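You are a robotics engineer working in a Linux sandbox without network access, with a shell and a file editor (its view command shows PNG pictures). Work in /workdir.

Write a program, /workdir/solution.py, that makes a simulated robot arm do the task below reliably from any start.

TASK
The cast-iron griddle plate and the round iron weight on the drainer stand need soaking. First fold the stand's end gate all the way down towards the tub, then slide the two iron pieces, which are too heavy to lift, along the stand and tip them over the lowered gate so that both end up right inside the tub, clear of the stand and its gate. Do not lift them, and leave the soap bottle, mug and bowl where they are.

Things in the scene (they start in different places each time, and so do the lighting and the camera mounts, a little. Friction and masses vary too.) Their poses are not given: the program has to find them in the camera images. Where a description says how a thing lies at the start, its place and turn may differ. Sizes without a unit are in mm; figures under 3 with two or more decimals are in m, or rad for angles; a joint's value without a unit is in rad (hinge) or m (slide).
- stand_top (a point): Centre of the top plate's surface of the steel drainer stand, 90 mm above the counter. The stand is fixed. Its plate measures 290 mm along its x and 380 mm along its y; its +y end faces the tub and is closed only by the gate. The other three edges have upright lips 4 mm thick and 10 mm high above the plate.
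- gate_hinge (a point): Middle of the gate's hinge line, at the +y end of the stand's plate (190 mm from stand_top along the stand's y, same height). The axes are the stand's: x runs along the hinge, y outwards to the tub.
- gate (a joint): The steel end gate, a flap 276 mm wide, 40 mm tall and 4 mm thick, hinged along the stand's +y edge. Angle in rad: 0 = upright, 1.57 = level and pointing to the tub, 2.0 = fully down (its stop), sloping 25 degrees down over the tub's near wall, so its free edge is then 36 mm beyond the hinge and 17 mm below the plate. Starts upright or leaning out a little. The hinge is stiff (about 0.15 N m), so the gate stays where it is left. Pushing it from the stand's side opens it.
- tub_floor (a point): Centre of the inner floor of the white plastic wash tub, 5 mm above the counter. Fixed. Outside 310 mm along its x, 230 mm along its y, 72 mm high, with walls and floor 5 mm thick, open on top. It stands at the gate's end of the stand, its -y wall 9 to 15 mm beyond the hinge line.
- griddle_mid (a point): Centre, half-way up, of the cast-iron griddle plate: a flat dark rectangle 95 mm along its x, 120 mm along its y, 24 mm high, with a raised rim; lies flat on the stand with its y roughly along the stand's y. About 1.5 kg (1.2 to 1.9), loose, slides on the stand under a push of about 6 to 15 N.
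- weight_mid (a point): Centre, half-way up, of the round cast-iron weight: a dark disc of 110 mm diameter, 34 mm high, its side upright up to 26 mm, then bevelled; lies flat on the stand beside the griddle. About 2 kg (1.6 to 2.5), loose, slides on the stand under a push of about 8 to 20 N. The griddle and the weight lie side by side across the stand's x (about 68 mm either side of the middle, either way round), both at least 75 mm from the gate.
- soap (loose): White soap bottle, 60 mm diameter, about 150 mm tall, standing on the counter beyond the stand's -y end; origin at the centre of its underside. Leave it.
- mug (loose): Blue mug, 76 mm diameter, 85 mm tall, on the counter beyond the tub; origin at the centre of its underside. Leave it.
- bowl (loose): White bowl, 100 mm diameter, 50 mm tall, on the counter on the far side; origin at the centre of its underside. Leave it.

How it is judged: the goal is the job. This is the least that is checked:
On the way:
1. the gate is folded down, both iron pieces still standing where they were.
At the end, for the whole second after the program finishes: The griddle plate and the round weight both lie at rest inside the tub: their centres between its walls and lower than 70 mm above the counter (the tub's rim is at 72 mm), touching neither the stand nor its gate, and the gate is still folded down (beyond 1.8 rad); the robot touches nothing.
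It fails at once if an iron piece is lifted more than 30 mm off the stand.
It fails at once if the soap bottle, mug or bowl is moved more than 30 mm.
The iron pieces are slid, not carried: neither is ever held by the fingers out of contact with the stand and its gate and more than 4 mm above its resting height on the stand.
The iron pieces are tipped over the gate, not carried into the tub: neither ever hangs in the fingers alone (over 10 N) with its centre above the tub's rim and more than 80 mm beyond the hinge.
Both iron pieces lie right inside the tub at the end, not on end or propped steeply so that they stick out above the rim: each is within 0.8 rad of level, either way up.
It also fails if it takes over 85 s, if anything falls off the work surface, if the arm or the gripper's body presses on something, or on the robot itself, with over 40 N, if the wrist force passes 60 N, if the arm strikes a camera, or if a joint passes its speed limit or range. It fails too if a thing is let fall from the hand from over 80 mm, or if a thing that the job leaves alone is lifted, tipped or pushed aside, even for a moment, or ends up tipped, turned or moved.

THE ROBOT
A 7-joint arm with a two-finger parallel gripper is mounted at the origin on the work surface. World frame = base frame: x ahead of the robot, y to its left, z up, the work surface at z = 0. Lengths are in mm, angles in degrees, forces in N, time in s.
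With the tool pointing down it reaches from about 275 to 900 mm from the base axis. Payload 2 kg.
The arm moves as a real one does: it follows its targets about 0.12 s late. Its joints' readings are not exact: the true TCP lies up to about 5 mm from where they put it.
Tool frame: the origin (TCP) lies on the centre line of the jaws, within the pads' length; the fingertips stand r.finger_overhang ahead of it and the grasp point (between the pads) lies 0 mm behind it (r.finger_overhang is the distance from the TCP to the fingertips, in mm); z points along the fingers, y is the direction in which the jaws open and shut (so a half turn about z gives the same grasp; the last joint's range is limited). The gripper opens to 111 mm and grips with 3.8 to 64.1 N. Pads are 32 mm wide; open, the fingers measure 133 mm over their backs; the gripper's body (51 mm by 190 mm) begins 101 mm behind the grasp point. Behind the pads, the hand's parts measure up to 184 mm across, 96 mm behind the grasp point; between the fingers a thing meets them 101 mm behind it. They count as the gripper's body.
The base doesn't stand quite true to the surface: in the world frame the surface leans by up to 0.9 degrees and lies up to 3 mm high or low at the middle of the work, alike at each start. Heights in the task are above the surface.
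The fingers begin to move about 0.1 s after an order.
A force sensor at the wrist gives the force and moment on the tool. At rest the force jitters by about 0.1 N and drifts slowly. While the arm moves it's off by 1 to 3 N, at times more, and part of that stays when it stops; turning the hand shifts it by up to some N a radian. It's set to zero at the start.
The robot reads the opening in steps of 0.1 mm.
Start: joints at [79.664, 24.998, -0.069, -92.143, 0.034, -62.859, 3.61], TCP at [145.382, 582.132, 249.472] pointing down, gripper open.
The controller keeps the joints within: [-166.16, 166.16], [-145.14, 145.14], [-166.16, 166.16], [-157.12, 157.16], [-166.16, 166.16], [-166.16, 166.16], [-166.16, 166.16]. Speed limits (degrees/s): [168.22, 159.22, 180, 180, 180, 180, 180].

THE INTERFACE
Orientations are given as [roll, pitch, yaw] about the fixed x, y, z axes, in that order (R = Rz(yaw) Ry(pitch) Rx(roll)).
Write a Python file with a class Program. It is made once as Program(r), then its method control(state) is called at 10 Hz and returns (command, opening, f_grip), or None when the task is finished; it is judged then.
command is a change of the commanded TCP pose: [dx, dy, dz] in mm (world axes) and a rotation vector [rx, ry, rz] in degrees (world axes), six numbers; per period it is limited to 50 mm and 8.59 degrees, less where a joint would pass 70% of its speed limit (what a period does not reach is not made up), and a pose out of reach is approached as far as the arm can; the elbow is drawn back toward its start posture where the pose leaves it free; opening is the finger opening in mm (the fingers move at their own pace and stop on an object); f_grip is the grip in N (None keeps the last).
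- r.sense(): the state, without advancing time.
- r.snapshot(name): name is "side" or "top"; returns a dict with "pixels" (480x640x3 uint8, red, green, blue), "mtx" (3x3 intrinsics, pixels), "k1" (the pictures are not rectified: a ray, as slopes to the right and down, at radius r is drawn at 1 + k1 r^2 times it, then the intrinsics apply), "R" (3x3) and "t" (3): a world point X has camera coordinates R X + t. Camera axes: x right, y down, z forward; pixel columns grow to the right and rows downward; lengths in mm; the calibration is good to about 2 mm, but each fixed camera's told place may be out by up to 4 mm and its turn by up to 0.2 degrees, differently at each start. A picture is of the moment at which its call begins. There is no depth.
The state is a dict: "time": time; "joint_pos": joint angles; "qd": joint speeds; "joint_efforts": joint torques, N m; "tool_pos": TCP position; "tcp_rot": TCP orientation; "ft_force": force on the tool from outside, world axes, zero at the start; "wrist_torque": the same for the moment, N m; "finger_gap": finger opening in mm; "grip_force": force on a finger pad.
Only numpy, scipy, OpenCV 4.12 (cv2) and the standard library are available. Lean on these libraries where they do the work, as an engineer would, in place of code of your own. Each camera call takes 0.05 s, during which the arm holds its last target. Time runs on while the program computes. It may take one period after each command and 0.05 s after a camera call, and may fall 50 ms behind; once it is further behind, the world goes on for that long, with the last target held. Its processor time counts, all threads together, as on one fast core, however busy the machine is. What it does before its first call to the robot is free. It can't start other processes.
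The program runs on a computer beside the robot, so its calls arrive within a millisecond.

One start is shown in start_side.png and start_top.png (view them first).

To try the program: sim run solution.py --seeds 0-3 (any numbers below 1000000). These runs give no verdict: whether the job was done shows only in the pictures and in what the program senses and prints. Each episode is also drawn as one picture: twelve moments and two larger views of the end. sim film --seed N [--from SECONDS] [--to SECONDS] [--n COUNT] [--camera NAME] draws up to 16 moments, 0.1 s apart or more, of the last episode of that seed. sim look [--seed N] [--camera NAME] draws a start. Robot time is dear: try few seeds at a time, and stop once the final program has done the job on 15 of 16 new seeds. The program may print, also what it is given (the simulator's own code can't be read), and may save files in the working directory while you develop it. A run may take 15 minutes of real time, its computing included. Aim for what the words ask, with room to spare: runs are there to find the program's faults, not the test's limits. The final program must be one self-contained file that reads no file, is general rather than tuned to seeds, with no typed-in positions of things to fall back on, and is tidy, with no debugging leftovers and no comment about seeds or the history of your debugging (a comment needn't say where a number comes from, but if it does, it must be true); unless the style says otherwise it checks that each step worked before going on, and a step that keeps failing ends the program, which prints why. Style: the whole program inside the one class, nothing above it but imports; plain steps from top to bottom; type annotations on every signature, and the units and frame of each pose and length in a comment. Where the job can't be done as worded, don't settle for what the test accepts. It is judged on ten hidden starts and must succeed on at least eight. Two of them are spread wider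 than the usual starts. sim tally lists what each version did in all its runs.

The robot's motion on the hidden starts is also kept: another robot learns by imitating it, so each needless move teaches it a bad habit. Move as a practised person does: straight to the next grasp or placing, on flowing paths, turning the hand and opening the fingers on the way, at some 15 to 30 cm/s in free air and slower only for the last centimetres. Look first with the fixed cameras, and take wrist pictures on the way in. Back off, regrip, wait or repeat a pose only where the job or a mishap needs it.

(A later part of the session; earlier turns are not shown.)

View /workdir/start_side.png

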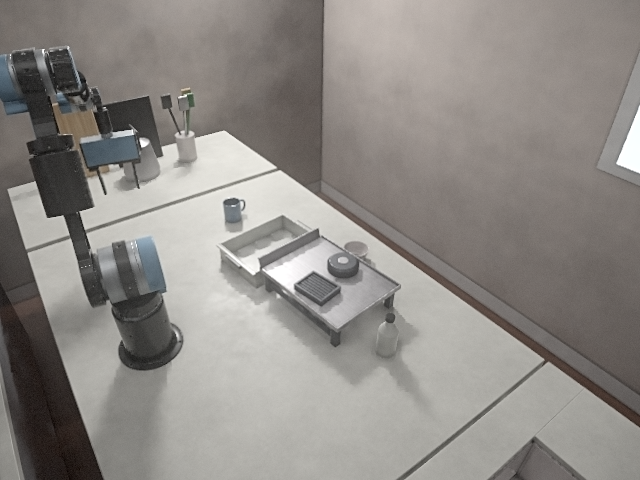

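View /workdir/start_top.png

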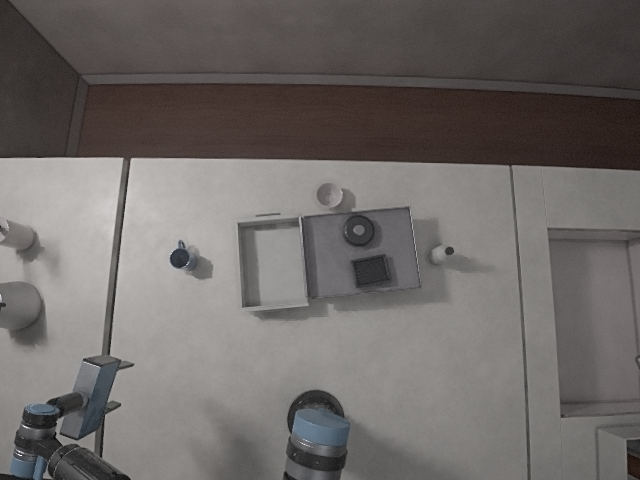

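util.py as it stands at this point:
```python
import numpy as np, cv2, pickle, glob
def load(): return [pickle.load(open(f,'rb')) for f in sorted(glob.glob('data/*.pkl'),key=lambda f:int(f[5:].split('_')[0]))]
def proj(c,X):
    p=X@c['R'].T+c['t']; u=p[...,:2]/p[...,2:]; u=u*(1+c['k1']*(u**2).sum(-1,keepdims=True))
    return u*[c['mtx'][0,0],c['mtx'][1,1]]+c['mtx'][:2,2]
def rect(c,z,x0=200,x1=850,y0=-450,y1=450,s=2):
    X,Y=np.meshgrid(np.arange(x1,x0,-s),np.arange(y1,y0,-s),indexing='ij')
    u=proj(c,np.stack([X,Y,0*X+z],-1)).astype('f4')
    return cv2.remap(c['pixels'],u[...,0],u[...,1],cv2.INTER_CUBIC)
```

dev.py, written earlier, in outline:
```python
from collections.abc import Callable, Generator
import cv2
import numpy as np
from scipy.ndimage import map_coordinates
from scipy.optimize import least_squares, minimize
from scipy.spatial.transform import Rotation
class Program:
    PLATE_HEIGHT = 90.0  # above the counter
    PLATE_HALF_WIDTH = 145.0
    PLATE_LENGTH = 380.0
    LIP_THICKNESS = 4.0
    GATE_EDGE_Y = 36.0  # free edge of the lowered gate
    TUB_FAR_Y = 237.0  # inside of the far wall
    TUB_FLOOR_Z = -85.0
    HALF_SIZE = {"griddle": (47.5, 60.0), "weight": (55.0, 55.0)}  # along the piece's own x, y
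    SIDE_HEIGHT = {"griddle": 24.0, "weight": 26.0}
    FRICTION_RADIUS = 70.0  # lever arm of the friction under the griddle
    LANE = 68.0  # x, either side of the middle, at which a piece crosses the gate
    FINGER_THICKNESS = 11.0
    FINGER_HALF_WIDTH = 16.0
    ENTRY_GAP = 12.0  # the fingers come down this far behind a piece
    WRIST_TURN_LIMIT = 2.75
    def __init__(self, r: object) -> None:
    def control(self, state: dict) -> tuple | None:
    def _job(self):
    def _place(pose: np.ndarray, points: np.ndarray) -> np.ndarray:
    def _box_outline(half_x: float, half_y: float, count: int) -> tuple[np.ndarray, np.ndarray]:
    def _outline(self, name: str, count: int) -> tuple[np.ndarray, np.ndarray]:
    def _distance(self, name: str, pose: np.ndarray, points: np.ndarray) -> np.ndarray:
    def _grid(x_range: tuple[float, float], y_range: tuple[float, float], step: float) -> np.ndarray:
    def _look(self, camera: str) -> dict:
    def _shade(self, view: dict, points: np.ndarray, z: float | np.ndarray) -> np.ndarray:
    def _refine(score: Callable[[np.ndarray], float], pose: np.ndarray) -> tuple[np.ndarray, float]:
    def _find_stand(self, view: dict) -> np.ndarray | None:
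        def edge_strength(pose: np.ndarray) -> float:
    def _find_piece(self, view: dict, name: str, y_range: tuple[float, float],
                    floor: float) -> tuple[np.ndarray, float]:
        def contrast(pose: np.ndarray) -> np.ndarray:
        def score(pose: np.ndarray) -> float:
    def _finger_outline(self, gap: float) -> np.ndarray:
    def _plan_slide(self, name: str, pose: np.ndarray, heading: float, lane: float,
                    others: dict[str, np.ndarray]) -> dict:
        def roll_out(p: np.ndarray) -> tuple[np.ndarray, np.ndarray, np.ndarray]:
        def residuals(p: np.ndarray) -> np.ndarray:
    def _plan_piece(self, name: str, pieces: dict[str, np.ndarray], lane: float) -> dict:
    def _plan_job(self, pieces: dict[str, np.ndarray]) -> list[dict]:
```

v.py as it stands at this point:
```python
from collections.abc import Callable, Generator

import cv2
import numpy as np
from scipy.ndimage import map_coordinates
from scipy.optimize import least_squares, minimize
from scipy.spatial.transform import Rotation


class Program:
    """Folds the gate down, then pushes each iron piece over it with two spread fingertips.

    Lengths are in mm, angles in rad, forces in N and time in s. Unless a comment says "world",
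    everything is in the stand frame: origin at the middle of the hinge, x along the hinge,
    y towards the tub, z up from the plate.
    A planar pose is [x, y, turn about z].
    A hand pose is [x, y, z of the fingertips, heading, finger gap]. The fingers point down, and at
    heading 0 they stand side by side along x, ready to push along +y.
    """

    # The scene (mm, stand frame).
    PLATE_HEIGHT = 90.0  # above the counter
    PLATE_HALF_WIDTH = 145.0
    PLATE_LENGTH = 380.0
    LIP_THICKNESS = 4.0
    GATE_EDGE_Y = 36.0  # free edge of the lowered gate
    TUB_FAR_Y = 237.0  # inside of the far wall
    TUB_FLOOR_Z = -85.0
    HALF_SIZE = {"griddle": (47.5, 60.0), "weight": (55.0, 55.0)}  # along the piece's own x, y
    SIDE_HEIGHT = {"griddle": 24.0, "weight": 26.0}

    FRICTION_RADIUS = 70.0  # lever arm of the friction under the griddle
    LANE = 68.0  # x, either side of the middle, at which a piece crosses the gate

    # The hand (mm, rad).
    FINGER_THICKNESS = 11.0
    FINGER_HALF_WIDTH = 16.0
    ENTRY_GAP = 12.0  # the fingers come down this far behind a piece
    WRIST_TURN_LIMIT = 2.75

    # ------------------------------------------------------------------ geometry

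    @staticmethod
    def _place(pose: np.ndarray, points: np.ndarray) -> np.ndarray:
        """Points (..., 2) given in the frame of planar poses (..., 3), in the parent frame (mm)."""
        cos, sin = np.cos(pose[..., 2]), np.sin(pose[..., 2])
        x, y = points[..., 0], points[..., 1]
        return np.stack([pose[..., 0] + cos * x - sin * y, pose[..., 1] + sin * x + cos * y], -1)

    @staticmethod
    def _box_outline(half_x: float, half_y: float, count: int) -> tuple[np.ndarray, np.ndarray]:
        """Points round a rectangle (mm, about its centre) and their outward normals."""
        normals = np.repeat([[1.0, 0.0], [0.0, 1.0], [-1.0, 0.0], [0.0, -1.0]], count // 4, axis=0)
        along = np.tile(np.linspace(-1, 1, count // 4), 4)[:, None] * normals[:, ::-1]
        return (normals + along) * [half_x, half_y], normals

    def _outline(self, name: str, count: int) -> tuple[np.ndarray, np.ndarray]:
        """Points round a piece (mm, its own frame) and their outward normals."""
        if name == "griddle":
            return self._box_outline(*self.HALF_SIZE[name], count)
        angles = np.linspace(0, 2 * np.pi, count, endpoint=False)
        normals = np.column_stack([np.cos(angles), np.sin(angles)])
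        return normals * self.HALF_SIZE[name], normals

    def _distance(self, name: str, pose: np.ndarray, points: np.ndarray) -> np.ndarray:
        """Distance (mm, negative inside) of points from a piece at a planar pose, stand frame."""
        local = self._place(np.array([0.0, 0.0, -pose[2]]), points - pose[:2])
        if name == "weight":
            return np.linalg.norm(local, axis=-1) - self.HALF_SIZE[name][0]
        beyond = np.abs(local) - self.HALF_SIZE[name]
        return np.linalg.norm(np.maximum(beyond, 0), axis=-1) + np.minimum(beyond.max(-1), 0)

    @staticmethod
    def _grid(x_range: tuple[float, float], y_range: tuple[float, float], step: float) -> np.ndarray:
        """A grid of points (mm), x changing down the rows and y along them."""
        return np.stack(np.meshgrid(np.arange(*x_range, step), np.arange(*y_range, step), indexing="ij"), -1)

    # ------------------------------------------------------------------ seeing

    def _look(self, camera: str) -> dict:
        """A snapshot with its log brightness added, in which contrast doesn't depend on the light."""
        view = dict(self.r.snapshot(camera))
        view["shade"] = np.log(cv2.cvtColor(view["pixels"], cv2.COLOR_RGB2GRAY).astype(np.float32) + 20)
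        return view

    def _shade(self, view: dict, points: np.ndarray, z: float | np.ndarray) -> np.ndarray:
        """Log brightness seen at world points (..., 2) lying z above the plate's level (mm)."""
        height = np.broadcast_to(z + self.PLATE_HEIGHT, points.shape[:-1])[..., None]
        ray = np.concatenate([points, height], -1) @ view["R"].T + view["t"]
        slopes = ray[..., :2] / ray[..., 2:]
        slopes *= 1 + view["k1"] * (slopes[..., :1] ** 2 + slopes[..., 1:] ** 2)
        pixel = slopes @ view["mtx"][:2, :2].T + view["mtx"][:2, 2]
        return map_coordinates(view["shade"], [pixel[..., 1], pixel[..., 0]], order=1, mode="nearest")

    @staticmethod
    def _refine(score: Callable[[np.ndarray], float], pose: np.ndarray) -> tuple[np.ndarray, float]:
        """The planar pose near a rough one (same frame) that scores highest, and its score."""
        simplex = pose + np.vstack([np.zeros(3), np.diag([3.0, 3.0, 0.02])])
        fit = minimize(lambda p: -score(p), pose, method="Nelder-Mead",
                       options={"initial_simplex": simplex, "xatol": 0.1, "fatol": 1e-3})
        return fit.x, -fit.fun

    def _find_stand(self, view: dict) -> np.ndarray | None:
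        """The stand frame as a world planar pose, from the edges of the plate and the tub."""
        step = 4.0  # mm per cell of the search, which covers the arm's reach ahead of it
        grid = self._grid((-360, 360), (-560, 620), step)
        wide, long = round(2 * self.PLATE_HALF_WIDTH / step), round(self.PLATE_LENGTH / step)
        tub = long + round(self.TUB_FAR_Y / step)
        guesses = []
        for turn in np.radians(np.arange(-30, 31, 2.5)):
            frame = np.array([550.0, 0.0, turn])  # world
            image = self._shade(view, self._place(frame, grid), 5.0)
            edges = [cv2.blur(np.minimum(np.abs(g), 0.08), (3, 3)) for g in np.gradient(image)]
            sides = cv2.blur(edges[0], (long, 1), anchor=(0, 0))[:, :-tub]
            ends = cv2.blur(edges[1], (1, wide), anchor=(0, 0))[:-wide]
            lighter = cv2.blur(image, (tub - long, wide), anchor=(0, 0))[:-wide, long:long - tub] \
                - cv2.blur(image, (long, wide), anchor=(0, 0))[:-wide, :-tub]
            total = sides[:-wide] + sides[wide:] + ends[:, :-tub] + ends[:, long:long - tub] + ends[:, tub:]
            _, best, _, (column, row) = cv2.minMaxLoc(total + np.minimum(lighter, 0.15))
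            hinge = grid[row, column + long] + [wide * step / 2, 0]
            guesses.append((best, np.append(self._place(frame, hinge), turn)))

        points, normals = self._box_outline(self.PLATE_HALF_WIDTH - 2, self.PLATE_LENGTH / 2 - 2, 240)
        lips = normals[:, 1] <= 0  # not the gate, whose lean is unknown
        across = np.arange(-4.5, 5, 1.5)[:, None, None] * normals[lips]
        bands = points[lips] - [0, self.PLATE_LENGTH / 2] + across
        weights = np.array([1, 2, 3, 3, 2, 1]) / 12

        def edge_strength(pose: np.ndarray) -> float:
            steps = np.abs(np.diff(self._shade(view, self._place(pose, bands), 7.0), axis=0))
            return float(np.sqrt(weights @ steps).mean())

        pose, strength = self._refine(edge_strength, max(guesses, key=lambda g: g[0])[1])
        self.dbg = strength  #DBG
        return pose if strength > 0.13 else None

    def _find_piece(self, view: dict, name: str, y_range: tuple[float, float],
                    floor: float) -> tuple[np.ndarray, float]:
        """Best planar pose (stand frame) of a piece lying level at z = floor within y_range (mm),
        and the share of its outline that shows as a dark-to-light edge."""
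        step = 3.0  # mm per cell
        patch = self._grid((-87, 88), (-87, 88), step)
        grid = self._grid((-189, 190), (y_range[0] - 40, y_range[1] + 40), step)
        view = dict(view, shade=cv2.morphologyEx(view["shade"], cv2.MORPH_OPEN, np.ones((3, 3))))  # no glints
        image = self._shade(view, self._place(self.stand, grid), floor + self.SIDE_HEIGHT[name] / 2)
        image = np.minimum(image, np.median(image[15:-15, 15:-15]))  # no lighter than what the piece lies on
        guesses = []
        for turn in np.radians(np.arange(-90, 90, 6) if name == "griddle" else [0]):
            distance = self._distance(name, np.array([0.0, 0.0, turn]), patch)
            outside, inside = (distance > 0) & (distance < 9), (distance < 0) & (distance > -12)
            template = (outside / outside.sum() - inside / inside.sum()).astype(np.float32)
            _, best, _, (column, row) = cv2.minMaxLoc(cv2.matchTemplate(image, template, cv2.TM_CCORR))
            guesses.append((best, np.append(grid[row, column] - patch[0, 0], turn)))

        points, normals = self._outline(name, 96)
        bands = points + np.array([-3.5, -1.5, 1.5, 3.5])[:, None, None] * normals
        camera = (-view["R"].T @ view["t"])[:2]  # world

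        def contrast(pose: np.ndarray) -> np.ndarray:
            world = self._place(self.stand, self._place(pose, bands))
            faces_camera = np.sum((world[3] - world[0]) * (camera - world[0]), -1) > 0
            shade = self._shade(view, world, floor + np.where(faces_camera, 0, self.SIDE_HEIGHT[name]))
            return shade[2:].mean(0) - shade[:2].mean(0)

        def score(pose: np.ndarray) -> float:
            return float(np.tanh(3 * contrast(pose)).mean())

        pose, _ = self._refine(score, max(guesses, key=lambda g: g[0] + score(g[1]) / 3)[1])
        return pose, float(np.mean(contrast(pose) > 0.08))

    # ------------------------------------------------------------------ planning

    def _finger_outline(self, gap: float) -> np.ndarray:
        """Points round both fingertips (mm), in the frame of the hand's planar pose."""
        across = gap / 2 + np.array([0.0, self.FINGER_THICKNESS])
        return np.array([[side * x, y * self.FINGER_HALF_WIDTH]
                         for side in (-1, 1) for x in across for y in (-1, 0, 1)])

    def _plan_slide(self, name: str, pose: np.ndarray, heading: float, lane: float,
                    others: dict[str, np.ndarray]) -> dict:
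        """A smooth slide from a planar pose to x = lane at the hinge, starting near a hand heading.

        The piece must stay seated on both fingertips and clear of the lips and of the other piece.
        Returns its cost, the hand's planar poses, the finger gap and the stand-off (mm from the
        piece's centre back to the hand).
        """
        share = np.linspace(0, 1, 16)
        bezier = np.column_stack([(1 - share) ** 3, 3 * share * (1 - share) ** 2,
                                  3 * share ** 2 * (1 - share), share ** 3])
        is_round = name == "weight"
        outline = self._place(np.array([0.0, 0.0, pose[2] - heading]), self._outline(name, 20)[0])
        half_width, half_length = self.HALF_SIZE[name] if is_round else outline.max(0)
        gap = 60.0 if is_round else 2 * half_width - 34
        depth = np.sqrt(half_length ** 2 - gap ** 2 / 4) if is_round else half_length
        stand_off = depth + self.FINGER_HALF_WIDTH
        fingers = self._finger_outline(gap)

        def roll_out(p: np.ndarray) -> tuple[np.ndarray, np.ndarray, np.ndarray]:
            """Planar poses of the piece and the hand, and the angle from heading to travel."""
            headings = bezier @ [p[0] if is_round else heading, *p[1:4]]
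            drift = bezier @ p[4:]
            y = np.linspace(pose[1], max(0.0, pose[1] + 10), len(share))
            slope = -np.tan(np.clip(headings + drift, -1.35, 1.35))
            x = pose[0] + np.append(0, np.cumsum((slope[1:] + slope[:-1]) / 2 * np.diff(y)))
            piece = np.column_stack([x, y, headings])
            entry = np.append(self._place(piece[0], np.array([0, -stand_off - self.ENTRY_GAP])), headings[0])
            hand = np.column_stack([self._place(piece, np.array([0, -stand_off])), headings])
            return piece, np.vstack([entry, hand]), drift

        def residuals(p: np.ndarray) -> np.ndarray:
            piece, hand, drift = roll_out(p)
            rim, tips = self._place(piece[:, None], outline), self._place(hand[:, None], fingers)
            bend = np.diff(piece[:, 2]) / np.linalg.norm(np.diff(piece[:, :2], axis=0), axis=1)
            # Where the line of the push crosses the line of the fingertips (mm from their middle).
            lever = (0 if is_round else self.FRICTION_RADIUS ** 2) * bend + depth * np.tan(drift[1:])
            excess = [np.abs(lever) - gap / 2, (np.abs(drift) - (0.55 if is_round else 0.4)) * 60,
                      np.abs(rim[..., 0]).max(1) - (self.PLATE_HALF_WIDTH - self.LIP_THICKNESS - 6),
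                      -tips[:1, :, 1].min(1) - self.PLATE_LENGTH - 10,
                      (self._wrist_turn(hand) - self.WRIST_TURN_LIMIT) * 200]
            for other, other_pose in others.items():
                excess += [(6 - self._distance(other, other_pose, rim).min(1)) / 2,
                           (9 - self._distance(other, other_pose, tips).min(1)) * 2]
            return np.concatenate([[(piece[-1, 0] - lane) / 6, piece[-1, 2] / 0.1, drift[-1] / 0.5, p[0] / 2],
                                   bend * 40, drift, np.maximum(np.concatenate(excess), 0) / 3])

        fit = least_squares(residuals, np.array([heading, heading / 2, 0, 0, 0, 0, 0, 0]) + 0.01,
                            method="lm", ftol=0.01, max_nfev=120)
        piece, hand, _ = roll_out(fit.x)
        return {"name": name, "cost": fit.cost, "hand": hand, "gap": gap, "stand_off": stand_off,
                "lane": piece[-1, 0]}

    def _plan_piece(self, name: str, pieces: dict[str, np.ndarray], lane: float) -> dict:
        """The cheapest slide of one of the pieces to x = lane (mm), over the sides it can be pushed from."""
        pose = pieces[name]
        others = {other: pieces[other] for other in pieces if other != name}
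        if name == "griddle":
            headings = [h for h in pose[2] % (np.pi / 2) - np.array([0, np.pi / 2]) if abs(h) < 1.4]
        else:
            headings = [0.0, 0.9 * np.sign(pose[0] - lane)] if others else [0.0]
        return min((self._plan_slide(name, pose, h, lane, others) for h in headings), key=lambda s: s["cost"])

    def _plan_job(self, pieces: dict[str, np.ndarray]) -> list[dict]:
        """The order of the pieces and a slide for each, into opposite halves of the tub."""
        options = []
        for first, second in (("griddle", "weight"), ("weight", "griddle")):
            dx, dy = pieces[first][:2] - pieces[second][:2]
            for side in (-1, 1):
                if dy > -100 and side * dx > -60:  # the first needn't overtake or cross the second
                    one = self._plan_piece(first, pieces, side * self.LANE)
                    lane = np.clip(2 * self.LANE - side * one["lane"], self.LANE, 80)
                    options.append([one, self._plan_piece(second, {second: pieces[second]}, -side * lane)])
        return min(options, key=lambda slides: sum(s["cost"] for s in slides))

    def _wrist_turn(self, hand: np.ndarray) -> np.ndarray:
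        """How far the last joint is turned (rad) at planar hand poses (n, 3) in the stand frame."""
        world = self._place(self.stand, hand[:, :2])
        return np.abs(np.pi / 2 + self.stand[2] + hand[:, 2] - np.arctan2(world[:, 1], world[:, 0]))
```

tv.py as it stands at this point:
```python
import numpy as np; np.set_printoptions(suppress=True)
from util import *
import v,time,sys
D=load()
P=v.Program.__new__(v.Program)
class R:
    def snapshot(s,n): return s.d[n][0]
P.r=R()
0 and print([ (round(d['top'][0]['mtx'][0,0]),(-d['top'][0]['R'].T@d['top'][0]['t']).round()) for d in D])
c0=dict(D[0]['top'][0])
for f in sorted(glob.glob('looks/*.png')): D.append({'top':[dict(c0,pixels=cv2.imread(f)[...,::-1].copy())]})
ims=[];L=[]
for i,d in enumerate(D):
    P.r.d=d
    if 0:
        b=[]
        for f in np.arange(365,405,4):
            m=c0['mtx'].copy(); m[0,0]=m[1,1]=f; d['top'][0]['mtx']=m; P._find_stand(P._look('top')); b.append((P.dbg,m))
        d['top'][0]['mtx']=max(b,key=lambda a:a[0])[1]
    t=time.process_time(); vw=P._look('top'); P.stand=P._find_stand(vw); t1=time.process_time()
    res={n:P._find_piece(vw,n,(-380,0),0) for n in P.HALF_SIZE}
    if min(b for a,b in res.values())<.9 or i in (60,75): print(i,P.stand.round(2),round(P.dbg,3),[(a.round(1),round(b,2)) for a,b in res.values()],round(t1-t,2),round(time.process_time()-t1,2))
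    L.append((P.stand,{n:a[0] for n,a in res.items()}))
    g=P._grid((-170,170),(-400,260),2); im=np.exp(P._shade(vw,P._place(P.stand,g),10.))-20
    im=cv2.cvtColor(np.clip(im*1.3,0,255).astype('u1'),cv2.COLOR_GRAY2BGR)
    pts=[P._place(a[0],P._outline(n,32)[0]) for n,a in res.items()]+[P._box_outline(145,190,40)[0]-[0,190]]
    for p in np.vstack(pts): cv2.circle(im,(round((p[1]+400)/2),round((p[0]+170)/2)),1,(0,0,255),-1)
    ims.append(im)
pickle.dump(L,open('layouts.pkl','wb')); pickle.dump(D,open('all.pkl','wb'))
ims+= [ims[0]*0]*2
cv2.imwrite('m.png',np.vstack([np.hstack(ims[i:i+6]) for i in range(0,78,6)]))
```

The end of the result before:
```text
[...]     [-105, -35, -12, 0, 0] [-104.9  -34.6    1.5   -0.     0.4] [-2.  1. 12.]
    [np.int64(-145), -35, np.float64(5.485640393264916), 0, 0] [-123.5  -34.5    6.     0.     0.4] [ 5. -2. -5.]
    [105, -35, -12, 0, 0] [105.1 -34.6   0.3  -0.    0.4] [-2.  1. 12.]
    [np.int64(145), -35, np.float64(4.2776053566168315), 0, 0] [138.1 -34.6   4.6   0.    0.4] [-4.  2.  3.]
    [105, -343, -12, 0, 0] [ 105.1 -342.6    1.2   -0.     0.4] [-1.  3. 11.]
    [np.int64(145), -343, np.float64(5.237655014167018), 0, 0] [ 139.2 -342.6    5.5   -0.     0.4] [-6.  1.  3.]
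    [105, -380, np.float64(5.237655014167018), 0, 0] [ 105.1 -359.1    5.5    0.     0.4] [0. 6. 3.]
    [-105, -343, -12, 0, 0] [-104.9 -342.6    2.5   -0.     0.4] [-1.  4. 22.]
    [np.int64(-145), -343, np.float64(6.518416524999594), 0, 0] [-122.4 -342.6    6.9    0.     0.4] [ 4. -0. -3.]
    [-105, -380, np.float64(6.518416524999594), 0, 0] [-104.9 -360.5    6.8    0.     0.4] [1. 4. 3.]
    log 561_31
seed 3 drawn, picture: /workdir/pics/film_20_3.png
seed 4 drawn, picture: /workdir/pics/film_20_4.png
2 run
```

```bash
cd /workdir; cat > dev.py <<'E'
from collections.abc import Callable, Generator
from typing import Any

import cv2
import numpy as np
from scipy.integrate import cumulative_trapezoid
from scipy.ndimage import map_coordinates
from scipy.optimize import least_squares, minimize


class Program:
    """Folds the gate down, then pushes each iron piece over it with two spread fingertips.

    Lengths are in mm, angles in rad, forces in N and times in s. Unless a comment says "world",
    everything is in the stand frame: origin at the middle of the hinge, x along the hinge,
    y towards the tub, z up from the plate.
    A planar pose is [x, y, turn about z].
    A hand pose is [x, y, z of the fingertips, heading, finger gap]. The fingers point down, and at
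    heading 0 they stand side by side along x, ready to push along +y.
    A leg is (hand pose to reach, speed in mm/s).
    """

    # The scene (mm, stand frame).
    PLATE_HEIGHT = 90.0  # above the counter
    PLATE_HALF_WIDTH = 145.0
    PLATE_LENGTH = 380.0
    LIP_THICKNESS = 4.0
    GATE_EDGE_Y = 36.0  # free edge of the lowered gate
    TUB_FAR_Y = 237.0  # inside of the far wall
    TUB_FLOOR_Z = -85.0
    SOAP_CAP_Z = 55.0
    HALF_SIZE = {"griddle": (47.5, 60.0), "weight": (55.0, 55.0), "soap": (30.0, 30.0)}  # own x, y
    SIDE_HEIGHT = {"griddle": 24.0, "weight": 26.0}
    FRICTION_RADIUS = 70.0  # lever arm allowed for the friction under the griddle
    LANE = 68.0  # |x| at which a piece crosses the gate
    LANE_LIMIT = 127.0  # |x| that its rim stays within there

    # The hand (mm, stand frame).
    FINGER_THICKNESS = 11.0
    FINGER_HALF_WIDTH = 16.0
    CLEARANCE = 16.0  # room wanted round the fingers as they come down
    PUSH_Z = 16.0  # above the lips, below the pieces' tops
    TRAVEL_Z = 62.0  # above the pieces
    WRIST_TURN_LIMIT = 2.75  # rad

    # Speeds (mm/s) and limits.
    FAST, PUSH, LOWER, CREEP = 280.0, 150.0, 120.0, 12.0
    TURN_RATE = 0.9  # rad/s
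    PERIOD = 0.1  # s
    JAM_FORCE = 32.0  # N
    TRIES = 3

    class Failure(Exception):
        """A step that can't be done; the message says why."""

    def __init__(self, r: Any) -> None:
        self.r = r
        self.state = r.sense()
        self.stand = np.zeros(3)  # the stand frame, as a world planar pose
        self.hand = np.zeros(5)  # the hand pose last commanded
        self.gate_z = 0.0  # fingertip z (mm) at which the gate met its stop
        self.soap = np.zeros(3)  # planar pose of the soap bottle
        self.steps = self._job()
        self.log = []; self.views = []; np.set_printoptions(suppress=True, precision=2)  #DBG

    def control(self, state: dict) -> tuple | None:
        self.state = state
        self.log.append([state["time"], *self.hand, *self._measured_hand(), *self._place(np.array([0, 0, -self.stand[2]]), state["ft_force"][:2]), state["ft_force"][2]])  #DBG
        try:
            out = next(self.steps, None); out is None and self._dump(); return out  #DBG
            return next(self.steps, None)
        except self.Failure as failure:
            print(f"Stopped: {failure}.")
            self._dump()  #DBG
            return None

    def _dump(self): import pickle; n = "%d_%d" % tuple(self.stand[:2]); np.savetxt("/workdir/logs/%s.txt" % n, self.log, "%7.2f"); pickle.dump((self.stand, self.views), open("/workdir/logs/%s.pkl" % n, "wb")); print("log", n)  #DBG
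    # ------------------------------------------------------------------ the job

    def _job(self) -> Generator[tuple, None, None]:
        # 1. Look, and plan both slides.
        view = self._look()
        self.stand = self._find_stand(view)
        self.soap = self._find_soap(view)
        self.hand = self._measured_hand()
        on_stand, in_tub = self._find_on_stand(view, ["weight", "griddle"]), {}
        if len(on_stand) < 2:
            raise self.Failure("can't see both iron pieces on the stand")
        slides = self._plan_job(on_stand, in_tub)
        print(on_stand, self.soap, [(s["name"], round(s["cost"], 1), round(s["lane"]), round(s["room"])) for s in slides])  #DBG

        # 2. Fold the gate down.
        yield from self._fold_gate(on_stand, slides[0]["hand"][0, 0])

        for _ in range(self.TRIES):
            # 3. Slide the pieces over the gate.
            yield from self._slide_all(slides)

            # 4. Draw back, which uncovers the tub, and check that both lie level in it.
            yield from self._withdraw(-140.0)
            tub_view = self._look()
            in_tub = self._find_in_tub(tub_view)
            print("tub", in_tub)  #DBG
            missing = [name for name in ("weight", "griddle") if name not in in_tub]
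            if not missing:
                print("Done: the gate is down and both iron pieces lie in the tub.")
                return

            # 5. After a mishap, uncover the stand. A piece that isn't on it is propped in the tub.
            yield from self._withdraw(130.0)
            on_stand = self._find_on_stand(self._look(), missing)
            slides = self._plan_job(on_stand, in_tub)
            if not on_stand:
                yield from self._topple(self._find_propped(tub_view, in_tub))
        yield from self._withdraw(-140.0)
        raise self.Failure(f"the {' and the '.join(missing)} did not show level in the tub in {self.TRIES} tries")

    def _fold_gate(self, pieces: dict[str, np.ndarray], near_x: float) -> Generator[tuple, None, None]:
        """Push the gate over with shut fingers, as near x = near_x (mm) as the pieces allow,
        and press it down until its stop is felt."""
        behind = -self.FINGER_HALF_WIDTH - self.CLEARANCE  # y (mm) at which the fingers come down
        spots = np.array([[x, behind, 0.0] for x in range(-110, 111, 5)])
        tips = self._place(spots[:, None], self._finger_outline(0.0))
        room = np.min([self._distance(name, pose, tips).min(1) for name, pose in pieces.items()], axis=0)
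        x = spots[np.argmax(np.minimum(room, 25) - 0.01 * np.abs(spots[:, 0] - near_x)), 0]

        lead_in = [([x, behind, 85, 0, 0], self.FAST), ([x, behind, 24, 0, 0], self.PUSH)]
        press_y = 40.0  # mm; the fingertips' rear edge then bears on the flap's outer half
        for _ in range(self.TRIES):
            arc = [([x, press_y - 15, 21, 0, 0], 90.0), ([x, press_y, 8, 0, 0], 80.0),
                   ([x, press_y, -2, 0, 0], 50.0), ([x, press_y, -22, 0, 0], self.CREEP)]
            yield from self._follow(lead_in + arc, self._gate_stop_detector())
            self.gate_z = self._measured_hand()[2]
            print("gate", x, round(self.gate_z, 1), self.state["ft_force"])  #DBG
            if -18 < self.gate_z < -4:
                return
            press_y += 7 if self.gate_z >= -4 else -7  # too near the hinge, or off the free edge
            lead_in = [([*self.hand[:2], self.TRAVEL_Z, 0, 0], self.PUSH),
                       ([x, behind, self.TRAVEL_Z, 0, 0], self.PUSH), ([x, behind, 24, 0, 0], self.LOWER)]
        yield from self._withdraw(behind)
        raise self.Failure("the gate would not fold down to its stop")

    def _gate_stop_detector(self) -> Callable[[], bool]:
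        """A test, made once a period, for the step in force (N) as the gate meets its stop."""
        history = [0.0]

        def at_stop() -> bool:
            history.append(self.state["ft_force"][2])
            stepped = history[-1] > 10 and history[-1] - history[-2] > 4 and self._measured_hand()[2] < -4
            return stepped or history[-1] > 22 or self._jammed()

        return at_stop

    def _slide_all(self, slides: list[dict]) -> Generator[tuple, None, None]:
        """Make the slides in turn, stopping at one that fails."""
        for index, slide in enumerate(slides):
            if index > 0:  # the piece before may have nudged this one
                seen = self._find_on_stand(self._look(), [slide["name"]], 0.7)
                print("relook", seen)  #DBG
                if seen and np.linalg.norm(seen[slide["name"]][:2] - slide["start"][:2]) > 3:
                    slide = self._plan_piece(slide["name"], seen, slide["lane"])
            if not (yield from self._slide(slide)):
                print("slide failed")  #DBG
                return

    def _slide(self, slide: dict) -> Generator[tuple, None, bool]:
        """Come down behind a piece, push it over the hinge and follow it down the gate.
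        True if the fingers got past the gate's edge with nothing left in their way."""
        (x, y, heading), gap = slide["hand"][0], slide["gap"]
        legs = [self._rise(), ([x, y, self.TRAVEL_Z, heading, gap], self.FAST)]
        z = self.PUSH_Z
        if slide["room"] < 12 or slide["over_lip"]:
            z = yield from self._feel_way_in(legs, 36.0 if slide["room"] < 12 else self.PUSH_Z + 4)
            legs = []
        else:
            legs.append(([x, y, z, heading, gap], self.LOWER))

        for index, (x, y, heading) in enumerate(slide["hand"][1:]):
            legs.append(([x, y, z, heading, gap], self.PUSH if index > 1 else self.PUSH / 2))
        legs += [([x, 5, z, 0, gap], self.PUSH), ([x, 52, self.gate_z + 5, 0, gap], self.LOWER)]
        return (yield from self._follow(legs, self._jammed)) and np.linalg.norm(self.state["ft_force"]) < 8

    def _feel_way_in(self, legs: list[tuple], creep_z: float) -> Generator[tuple, None, float]:
        """Follow legs to above a tight spot and go down into it, slowly from z = creep_z (mm).
        Returns the fingertip z (mm) to push at."""
        x, y, _, heading, gap = legs[-1][0]
        for shift in (0.0, -6.0, 6.0):  # mm along the heading
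            spot = self._place(np.array([x, y, heading]), np.array([0.0, shift]))
            legs += [([*spot, creep_z, heading, gap], self.LOWER), ([*spot, self.PUSH_Z, heading, gap], self.CREEP)]
            if (yield from self._follow(legs, lambda: self.state["ft_force"][2] > 6)):
                return self.PUSH_Z
            z = self._measured_hand()[2]
            print("touched", z)  #DBG
            if z < self.PUSH_Z + 3:  # only a lip
                return z + 2
            legs = [([*spot, z + 10, heading, gap], self.LOWER)]
            creep_z = z + 5
        yield from self._follow([self._rise()], self._jammed)
        raise self.Failure("there is no room for the fingers behind an iron piece")

    def _topple(self, spot: np.ndarray) -> Generator[tuple, None, None]:
        """Sweep just above the rim, towards the tub's middle, across a piece sticking up at [x, y] (mm)."""
        x, z, gap = np.clip(spot[0], -100, 100), self.gate_z + 5, 30.0
        if spot[1] < 150:
            start, end = [x, min(spot[1] - 75, 5), self.PUSH_Z, 0, gap], [x, max(spot[1] + 15, 70), z, 0, gap]
        else:
            start, end = [x, spot[1] + 75, z, 0, gap], [x, spot[1] - 25, z, 0, gap]
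        yield from self._follow([self._rise(), ([*start[:2], 80, 0, gap], self.FAST),
                                 (start, self.LOWER / 2), (end, self.PUSH / 2)], self._jammed)

    def _withdraw(self, y: float) -> Generator[tuple, None, None]:
        """Raise the hand clear of everything and take it along the stand to y (mm)."""
        yield from self._follow([self._rise(), ([self.hand[0], y, 80, 0, self.hand[4]], self.FAST)], self._jammed)

    # ------------------------------------------------------------------ moving

    def _jammed(self) -> bool:
        return bool(np.linalg.norm(self.state["ft_force"]) > self.JAM_FORCE)

    def _rise(self) -> tuple:
        """The leg straight up to travelling height."""
        return [*self.hand[:2], max(self.hand[2], self.TRAVEL_Z), *self.hand[3:]], self.FAST

    def _follow(self, legs: list[tuple], blocked: Callable[[], bool]) -> Generator[tuple, None, bool]:
        """Move along the legs without stopping between them. If blocked, ease off and return False."""
        for hand in self._time_path(legs):
            step = hand[:3] - self.hand[:3]
            lifting_off = step[2] > np.linalg.norm(step[:2])
            if blocked() and not lifting_off:
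                yield self._command(np.append(self._measured_hand()[:3] + [0, 0, 3], self.hand[3:]))
                return False
            yield self._command(hand)
        return True

    def _time_path(self, legs: list[tuple]) -> np.ndarray:
        """One hand pose a period along the legs; a running mean rounds the corners and eases the ends."""
        blend = 0.3  # s
        poses = np.array([self.hand] + [pose for pose, _ in legs], dtype=float)
        change = np.diff(poses, axis=0)
        durations = np.maximum(np.linalg.norm(change[:, :3], axis=1) / [speed for _, speed in legs],
                               np.abs(change[:, 3]) / self.TURN_RATE)
        times = np.append(0, np.cumsum(durations + 1e-6))
        ticks = np.arange(self.PERIOD, times[-1] + blend + self.PERIOD, self.PERIOD)
        windows = ticks[:, None] - np.linspace(0, blend, 13)
        return np.column_stack([np.interp(windows, times, column).mean(1) for column in poses.T])

    def _command(self, hand: np.ndarray) -> tuple:
        """The order that moves the target from the last hand pose to this one."""
        change, self.hand = hand - self.hand, hand
        dx, dy = self._place(np.array([0.0, 0.0, self.stand[2]]), change[:2])  # mm, world
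        return [dx, dy, change[2], 0.0, 0.0, np.degrees(change[3])], float(hand[4]), 40.0

    def _measured_hand(self) -> np.ndarray:
        """The hand pose that the robot reports."""
        position = self.state["tool_pos"]  # mm, world
        x, y = self._place(np.array([0.0, 0.0, -self.stand[2]]), position[:2] - self.stand[:2])
        return np.array([x, y, position[2] - self.r.finger_overhang - self.PLATE_HEIGHT,
                         np.radians(self.state["tcp_rot"][2] - 90) - self.stand[2], self.state["finger_gap"]])

    # ------------------------------------------------------------------ planning

    def _plan_job(self, pieces: dict[str, np.ndarray], in_tub: dict[str, np.ndarray]) -> list[dict]:
        """Slides, in order, that take the pieces (planar poses) into opposite halves of the tub."""
        if len(pieces) < 2:
            taken = sum(pose[0] for pose in in_tub.values())
            return [self._plan_piece(name, pieces, np.copysign(self.LANE, -taken or pose[0]))
                    for name, pose in pieces.items()]

        choices = []  # the likeliest first: the front piece goes first, on its own side
        for first, second in (("griddle", "weight"), ("weight", "griddle")):
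            dx, dy = pieces[first][:2] - pieces[second][:2]
            choices += [(-dy - 2 * side * dx, first, second, side) for side in (-1, 1)]
        options = []
        for _, first, second, side in sorted(choices):
            one = self._plan_piece(first, pieces, side * self.LANE)
            lane = np.clip(2 * self.LANE - side * one["lane"], self.LANE, 76)
            two = self._plan_piece(second, {second: pieces[second]}, -side * lane)
            options.append((one["cost"] + two["cost"], [one, two]))
            if options[-1][0] < 1:
                break
        return min(options, key=lambda option: option[0])[1]

    def _plan_piece(self, name: str, pieces: dict[str, np.ndarray], lane: float) -> dict:
        """The cheapest slide of one of the pieces to x = lane (mm), over the sides it can be pushed from."""
        pose = pieces[name]
        obstacles = {other: pieces[other] for other in pieces if other != name} | {"soap": self.soap}
        if name == "griddle":
            headings = [h for h in pose[2] % (np.pi / 2) - np.array([0, np.pi / 2]) if abs(h) < 1.4]
        else:
            headings = [0.0, np.copysign(0.9, pose[0] - lane)]
        return min((self._plan_slide(name, pose, h, lane, obstacles) for h in headings), key=lambda s: s["cost"])

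    def _plan_slide(self, name: str, pose: np.ndarray, heading: float, lane: float,
                    obstacles: dict[str, np.ndarray]) -> dict:
        """A smooth slide from a planar pose to x = lane (mm) at the hinge, starting near a hand heading.

        The piece must stay seated on both fingertips, keep clear of the lips and the obstacles, and
        arrive square. In the result, "hand" holds the hand's planar poses, the first being where it
        comes down, and "room" is the least free space (mm) round the fingers there.
        """
        share = np.linspace(0, 1, 16)
        bezier = np.column_stack([(1 - share) ** 3, 3 * share * (1 - share) ** 2,
                                  3 * share ** 2 * (1 - share), share ** 3])
        y = pose[1] + share * max(-pose[1], 10.0)
        is_round = name == "weight"
        outline = self._place(np.array([0.0, 0.0, pose[2] - heading]), self._outline(name, 20)[0])
        half_width, half_length = self.HALF_SIZE[name] if is_round else outline.max(0)
        gap = 60.0 if is_round else 2 * half_width - 36
        depth = np.sqrt(half_length ** 2 - gap ** 2 / 4) if is_round else half_length  # centre to contacts
        fingers = self._finger_outline(gap)
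        lip_x = self.PLATE_HALF_WIDTH - self.LIP_THICKNESS

        def roll_out(p: np.ndarray) -> tuple[np.ndarray, np.ndarray, np.ndarray]:
            """Planar poses of the piece and of the hand, and the drift (rad from heading to travel),
            for p = 4 headings, 4 drifts and the share of the clearance kept behind the piece."""
            headings, drift = bezier @ [p[0] if is_round else heading, *p[1:4]], bezier @ p[4:8]
            slope = -np.tan(np.clip(headings + drift, -1.35, 1.35))
            piece = np.column_stack([pose[0] + cumulative_trapezoid(slope, y, initial=0), y, headings])
            hand = np.column_stack([self._place(piece, np.array([0, -depth - self.FINGER_HALF_WIDTH])), headings])
            entry = np.append(self._place(hand[0], np.array([0, -p[8] * self.CLEARANCE])), headings[0])
            return piece, np.vstack([entry, hand]), drift

        def residuals(p: np.ndarray) -> np.ndarray:
            piece, hand, drift = roll_out(p)
            rim, tips = self._place(piece[:, None], outline), self._place(hand[:, None], fingers)
            bend = np.diff(piece[:, 2]) / np.linalg.norm(np.diff(piece[:, :2], axis=0), axis=1)  # rad/mm
            # Where the line of the push crosses the line of the fingertips (mm from their middle).
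            lever = (0 if is_round else self.FRICTION_RADIUS ** 2) * bend + depth * np.tan(drift[1:])
            reach = np.abs(rim[..., 0]).max(1)
            excess = [np.abs(lever) - 0.4 * gap, (np.abs(drift) - 0.4) * 60,
                      reach - (lip_x - 6), reach[-1:] - self.LANE_LIMIT,
                      (self._wrist_turn(hand) - self.WRIST_TURN_LIMIT) * 200]
            for other, other_pose in obstacles.items():
                room = self._distance(other, other_pose, tips).min(1)
                excess += [(8 - self._distance(other, other_pose, rim).min(1)) / 2,
                           self.CLEARANCE - room[:1], 8 - room]
            wishes = [(piece[-1, 0] - lane) / 10, piece[-1, 2] / 0.1, drift[-1] / 0.15, p[0] / 2,
                      (1 - p[8]) * self.CLEARANCE / 3]
            return np.concatenate([wishes, bend * 40, drift, np.maximum(np.concatenate(excess), 0) / 3])

        fit = least_squares(residuals, np.array([heading, heading / 2, 0, 0, 0, 0, 0, 0, 1]) + 0.01,
                            ftol=0.01, max_nfev=20)
        piece, hand, _ = roll_out(fit.x)
        tips = self._place(hand[0], fingers)
        room = min(self._distance(thing, place, tips).min() for thing, place in (obstacles | {name: pose}).items())
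        over_lip = np.abs(tips[:, 0]).max() > lip_x - 6 or tips[:, 1].min() < 10 - self.PLATE_LENGTH
        return {"name": name, "start": pose, "cost": fit.cost, "hand": hand, "gap": gap,
                "lane": piece[-1, 0], "room": room, "over_lip": over_lip}

    def _wrist_turn(self, hand: np.ndarray) -> np.ndarray:
        """How far the last joint is turned (rad) at planar hand poses (n, 3)."""
        world = self._place(self.stand, hand[:, :2])
        return np.abs(np.pi / 2 + self.stand[2] + hand[:, 2] - np.arctan2(world[:, 1], world[:, 0]))

    # ------------------------------------------------------------------ seeing

    def _look(self) -> dict:
        """A top snapshot with its log brightness added, in which contrast hardly depends on the light."""
        view = dict(self.r.snapshot("top"))
        view["shade"] = np.log(cv2.cvtColor(view["pixels"], cv2.COLOR_RGB2GRAY).astype(np.float32) + 20)
        self.views.append(view)  #DBG
        return view

    def _shade(self, view: dict, points: np.ndarray, z: float | np.ndarray) -> np.ndarray:
        """Log brightness seen at world points (..., 2) lying z above the plate's level (mm)."""
        height = np.broadcast_to(z + self.PLATE_HEIGHT, points.shape[:-1])[..., None]
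        ray = np.concatenate([points, height], -1) @ view["R"].T + view["t"]
        slopes = ray[..., :2] / ray[..., 2:]
        slopes *= 1 + view["k1"] * (slopes[..., :1] ** 2 + slopes[..., 1:] ** 2)
        pixel = slopes @ view["mtx"][:2, :2].T + view["mtx"][:2, 2]
        return map_coordinates(view["shade"], [pixel[..., 1], pixel[..., 0]], order=1, mode="nearest")

    def _find_stand(self, view: dict) -> np.ndarray:
        """The stand frame as a world planar pose, from the edges of the plate and the tub."""
        step = 4.0  # mm per cell of the search, which covers the arm's reach ahead of it
        grid = self._grid((-360, 360), (-560, 620), step)
        wide, long = round(2 * self.PLATE_HALF_WIDTH / step), round(self.PLATE_LENGTH / step)
        tub = long + round(self.TUB_FAR_Y / step)
        guesses = []
        for turn in np.radians(np.arange(-30, 31, 2.5)):
            frame = np.array([550.0, 0.0, turn])  # middle of the search, world
            image = self._shade(view, self._place(frame, grid), 5.0)
            edges = [cv2.blur(np.minimum(np.abs(g), 0.08), (3, 3)) for g in np.gradient(image)]
            sides = cv2.blur(edges[0], (long, 1), anchor=(0, 0))[:, :-tub]
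            ends = cv2.blur(edges[1], (1, wide), anchor=(0, 0))[:-wide]
            outline = sides[:-wide] + sides[wide:] + ends[:, :-tub] + ends[:, long:long - tub] + ends[:, tub:]
            tub_is_lighter = (cv2.blur(image, (tub - long, wide), anchor=(0, 0))[:-wide, long:long - tub]
                              - cv2.blur(image, (long, wide), anchor=(0, 0))[:-wide, :-tub])
            _, best, _, (column, row) = cv2.minMaxLoc(outline + np.minimum(tub_is_lighter, 0.15))
            hinge = grid[row, column + long] + [wide * step / 2, 0]
            guesses.append((best, np.append(self._place(frame, hinge), turn)))

        points, normals = self._box_outline(self.PLATE_HALF_WIDTH - 2, self.PLATE_LENGTH / 2 - 2, 240)
        lips = normals[:, 1] <= 0  # not the gate, whose lean is unknown
        bands = points[lips] - [0, self.PLATE_LENGTH / 2] + np.arange(-4.5, 5, 1.5)[:, None, None] * normals[lips]

        def edge_strength(pose: np.ndarray) -> float:
            steps = np.abs(np.diff(self._shade(view, self._place(pose, bands), 7.0), axis=0))
            return float(np.sqrt(np.average(steps, axis=0, weights=[1, 2, 3, 3, 2, 1])).mean())

        pose = self._refine(edge_strength, max(guesses, key=lambda guess: guess[0])[1])
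        if edge_strength(pose) < 0.13:
            raise self.Failure("can't see the drainer stand")
        return pose

    def _find_soap(self, view: dict) -> np.ndarray:
        """Planar pose of the soap bottle, from its cap: the darkest spot behind the stand."""
        grid = self._grid((-250, 250), (-self.PLATE_LENGTH - 300, -self.PLATE_LENGTH - 20), 3.0)
        image = self._shade(view, self._place(self.stand, grid), self.SOAP_CAP_Z)
        spot = cv2.GaussianBlur(image, (0, 0), 2.5) - cv2.GaussianBlur(image, (0, 0), 6)
        column, row = cv2.minMaxLoc(spot)[2]
        return np.append(grid[row, column], 0.0)

    def _find_on_stand(self, view: dict, names: list[str], least: float = 0.55) -> dict[str, np.ndarray]:
        """Planar poses of those named pieces that show on the stand."""
        return self._find_pieces(view, names, (-self.PLATE_LENGTH, self.GATE_EDGE_Y), 0.0, least)

    def _find_in_tub(self, view: dict) -> dict[str, np.ndarray]:
        """Planar poses of the pieces that show lying level in the tub."""
        return self._find_pieces(view, ["weight", "griddle"], (20.0, self.TUB_FAR_Y), self.TUB_FLOOR_Z, 0.55)

    def _find_pieces(self, view: dict, names: list[str], y_range: tuple[float, float], floor: float,
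                     least: float) -> dict[str, np.ndarray]:
        """Planar poses of those named pieces that lie level at z = floor within y_range (mm),
        with at least the share `least` of their outline showing as a dark-to-light edge."""
        step = 3.0  # mm per cell
        patch = self._grid((-87, 88), (-87, 88), step)
        grid = self._grid((-198, 199), (y_range[0] - 42, y_range[1] + 45), step)
        centres = grid[:1 - len(patch), :1 - len(patch)] - patch[0, 0]
        view = dict(view, shade=cv2.morphologyEx(view["shade"], cv2.MORPH_OPEN, np.ones((3, 3))))  # no glints
        image = self._shade(view, self._place(self.stand, grid), floor + 12)
        slopes = np.dstack(np.gradient(image))
        slopes /= np.linalg.norm(slopes, axis=-1, keepdims=True) + 0.06  # faint and strong edges count alike

        found = {}
        for name in names:
            free = np.ones(centres.shape[:2], np.uint8)
            for other, pose in found.items():
                free[self._distance(other, pose, centres) < 0] = 0
            guesses = []
            for turn in np.radians(np.arange(-90, 90, 6) if name == "griddle" else [0]):
                outside = np.tanh(self._distance(name, np.array([0.0, 0.0, turn]), patch) / 4)
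                template = np.dstack(np.gradient(outside)).astype(np.float32)
                _, best, _, (column, row) = cv2.minMaxLoc(cv2.matchTemplate(slopes, template, cv2.TM_CCORR), free)
                guesses.append((best, np.append(centres[row, column], turn)))
            pose, showing = self._fit_piece(view, name, max(guesses, key=lambda guess: guess[0])[1], floor)
            self.__dict__.setdefault("sh", {})[name] = round(showing, 2)  #DBG
            if showing >= least:
                found[name] = pose
        return found

    def _fit_piece(self, view: dict, name: str, guess: np.ndarray, floor: float) -> tuple[np.ndarray, float]:
        """A piece's planar pose at z = floor (mm), refined from a guess, and the share of its outline seen."""
        points, normals = self._outline(name, 96)
        bands = points + np.array([-3.5, -1.5, 1.5, 3.5])[:, None, None] * normals
        camera = (-view["R"].T @ view["t"])[:2]  # mm, world

        def contrast(pose: np.ndarray) -> np.ndarray:
            world = self._place(self.stand, self._place(pose, bands))
            faces_camera = np.sum((world[3] - world[0]) * (camera - world[0]), -1) > 0
            shade = self._shade(view, world, floor + np.where(faces_camera, 0.3, 1) * self.SIDE_HEIGHT[name])
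            return shade[2:].mean(0) - shade[:2].mean(0)

        pose = self._refine(lambda p: float(np.tanh(3 * contrast(p)).mean()), guess)
        return pose, float(np.mean(contrast(pose) > 0.08))

    def _find_propped(self, view: dict, level: dict[str, np.ndarray]) -> np.ndarray:
        """[x, y] (mm) of the darkest patch in the tub apart from the pieces that lie level."""
        grid = self._grid((-140, 141), (0, self.TUB_FAR_Y), 3.0)
        image = self._shade(view, self._place(self.stand, grid), self.TUB_FLOOR_Z / 2)
        for name, pose in level.items():
            image[self._distance(name, pose, grid) < 10] = np.median(image)
        column, row = cv2.minMaxLoc(cv2.GaussianBlur(image, (0, 0), 8))[2]
        return grid[row, column]

    @staticmethod
    def _refine(score: Callable[[np.ndarray], float], pose: np.ndarray) -> np.ndarray:
        """The planar pose near a rough one (same frame) that scores highest."""
        simplex = pose + np.vstack([np.zeros(3), np.diag([3.0, 3.0, 0.02])])
        return minimize(lambda p: -score(p), pose, method="Nelder-Mead",
                        options={"initial_simplex": simplex, "xatol": 0.1, "fatol": 1e-3}).x

    # ------------------------------------------------------------------ geometry

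    @staticmethod
    def _place(pose: np.ndarray, points: np.ndarray) -> np.ndarray:
        """Points (..., 2) given in the frame of planar poses (..., 3), in the parent frame (mm)."""
        cos, sin = np.cos(pose[..., 2]), np.sin(pose[..., 2])
        x, y = points[..., 0], points[..., 1]
        return np.stack([pose[..., 0] + cos * x - sin * y, pose[..., 1] + sin * x + cos * y], -1)

    @staticmethod
    def _grid(x_range: tuple[float, float], y_range: tuple[float, float], step: float) -> np.ndarray:
        """A grid of points (mm), x changing down the rows and y along them."""
        return np.stack(np.meshgrid(np.arange(*x_range, step), np.arange(*y_range, step), indexing="ij"), -1)

    @staticmethod
    def _box_outline(half_x: float, half_y: float, count: int) -> tuple[np.ndarray, np.ndarray]:
        """Points round a rectangle (mm, about its centre) and their outward normals."""
        normals = np.repeat([[1.0, 0.0], [0.0, 1.0], [-1.0, 0.0], [0.0, -1.0]], count // 4, axis=0)
        along = np.tile(np.linspace(-1, 1, count // 4), 4)[:, None] * normals[:, ::-1]
        return (normals + along) * [half_x, half_y], normals

    def _outline(self, name: str, count: int) -> tuple[np.ndarray, np.ndarray]:
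        """Points round a piece (mm, its own frame) and their outward normals."""
        if name == "griddle":
            return self._box_outline(*self.HALF_SIZE[name], count)
        angles = np.linspace(0, 2 * np.pi, count, endpoint=False)
        normals = np.column_stack([np.cos(angles), np.sin(angles)])
        return normals * self.HALF_SIZE[name], normals

    def _finger_outline(self, gap: float) -> np.ndarray:
        """Points round both fingertips (mm), in the frame of the hand's planar pose."""
        across = gap / 2 + np.array([0.0, self.FINGER_THICKNESS])
        return np.array([[side * x, y * self.FINGER_HALF_WIDTH]
                         for side in (-1, 1) for x in across for y in (-1, -0.5, 0, 0.5, 1)])

    def _distance(self, name: str, pose: np.ndarray, points: np.ndarray) -> np.ndarray:
        """Distance (mm, negative inside) of points from a thing at a planar pose in the same frame."""
        if name != "griddle":
            return np.linalg.norm(points - pose[:2], axis=-1) - self.HALF_SIZE[name][0]
        beyond = np.abs(self._place(np.array([0.0, 0.0, -pose[2]]), points - pose[:2])) - self.HALF_SIZE[name]
        return np.linalg.norm(np.maximum(beyond, 0), axis=-1) + np.minimum(beyond.max(-1), 0)
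E
cat > tv.py <<'E'
from util import *
import dev,time
np.set_printoptions(suppress=True,precision=1)
D=pickle.load(open('all.pkl','rb')); old=pickle.load(open('layouts.pkl','rb'))
P=dev.Program.__new__(dev.Program); P.views=[]
class R:
    def snapshot(s,n): return s.d[n][0]
P.r=R(); sh=[]
for i,d in enumerate(D):
    P.r.d=d; t=time.process_time(); vw=P._look(); P.stand=P._find_stand(vw); P.soap=P._find_soap(vw)
    t1=time.process_time(); pc=P._find_on_stand(vw,['weight','griddle']); a=dict(P.sh); t2=time.process_time(); P._find_in_tub(vw); sh.append([*a.values(),*P.sh.values(),P.soap[1]])
    t3=time.process_time(); pl=P._plan_job(pc,{}); t3=time.process_time()-t3
    dd=max(np.linalg.norm(pc[n][:2]-old[i][1][n][:2]) for n in pc); da=np.sin(pc['griddle'][2]-old[i][1]['griddle'][2])
    if dd>3 or abs(da)>.05 or min(a.values())<.8 or sum(s['cost'] for s in pl)>1.5 or min(s['room'] for s in pl)<12: print(i,round(dd),round(da,2),a,*pc.values(),P.soap,[(s['name'][0],round(float(s['cost']),1),round(s['lane']),round(s['room']),round(float(s['hand'][0,2]),1)) for s in pl],'t %.2f %.2f %.2f'%(t1-t,t2-t1,t3))
print(np.min(sh,0).tolist(),np.max(sh,0).tolist(),np.sort(np.array(sh)[:,4]))
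E
OMP_NUM_THREADS=1 python3 tv.py
```

```text
1 2 0.01 {'weight': 0.98, 'griddle': 0.72} [ -71. -181.    0.] [  37.3 -309.6   -1.4] [  32. -512.    0.] [('w', 0.0, -68, 14, -0.2), ('g', 0.0, 67, 16, 0.1)] t 0.17 0.08 0.05
6 0 0.0 {'weight': 1.0, 'griddle': 0.99} [  35.3 -275.9   -0. ] [  0.1 -89.4  -1.3] [ 101. -665.    0.] [('g', 1.6, -60, 16, 0.2), ('w', 0.1, 72, 14, -0.2)] t 0.14 0.08 0.38
30 1 0.0 {'weight': 1.0, 'griddle': 0.74} [ -70.1 -244.1    0. ] [  28.  -141.8    0.7] [ -28. -512.    0.] [('g', 0.4, -67, 16, 0.7), ('w', 0.2, 68, 14, -0.6)] t 0.15 0.08 0.22
47 1 -0.0 {'weight': 1.0, 'griddle': 0.79} [ -59.3 -281.    -0. ] [  30.5 -130.1    1.2] [  53. -533.    0.] [('g', 0.1, 67, 16, -0.3), ('w', 0.0, -69, 14, 0.0)] t 0.26 0.11 0.09
50 1 0.0 {'weight': 0.97, 'griddle': 0.75} [  64.3 -152.4   -0. ] [ -62.2 -136.8    0.1] [-103. -449.    0.] [('g', 0.0, -68, 16, 0.1), ('w', 0.0, 68, 14, -0.0)] t 0.15 0.08 0.03
60 139 0.2 {'weight': 0.8, 'griddle': 0.81} [  73.1 -214.8    0. ] [ 44.6 -86.   -1.4] [  89. -467.    0.] [('g', 10.6, 63, 6, 0.2), ('w', 0.3, -72, 14, 0.6)] t 0.14 0.08 0.41
65 0 -0.0 {'weight': 1.0, 'griddle': 0.86} [ -27.2 -251.8   -0. ] [ -13.2 -103.3    1.4] [ -82. -470.    0.] [('g', 6.9, 58, 9, -0.2), ('w', 0.1, -72, 14, 0.2)] t 0.14 0.07 0.32
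68 1 0.0 {'weight': 1.0, 'griddle': 0.75} [ -39.1 -290.4    0. ] [  44.4 -144.2    0.2] [  32. -470.    0.] [('g', 0.3, 66, 16, 0.2), ('w', 0.0, -70, 14, 0.1)] t 0.14 0.08 0.07
[0.8, 0.72, 0.24, 0.39, -680.0] [1.0, 1.0, 0.45, 0.73, -437.0] [-680. -674. -665. -662. -656. -650. -647. -647. -641. -629. -626. -623.
 -617. -614. -614. -608. -605. -602. -599. -596. -590. -584. -584. -578.
 -572. -566. -566. -557. -545. -545. -539. -536. -533. -533. -533. -530.
 -530. -530. -527. -521. -521. -518. -518. -512. -512. -506. -503. -503.
 -494. -491. -491. -488. -488. -485. -485. -482. -479. -479. -476. -473.
 -470. -470. -467. -464. -461. -455. -452. -452. -452. -449. -449. -446.
 -446. -443. -440. -437.]
```

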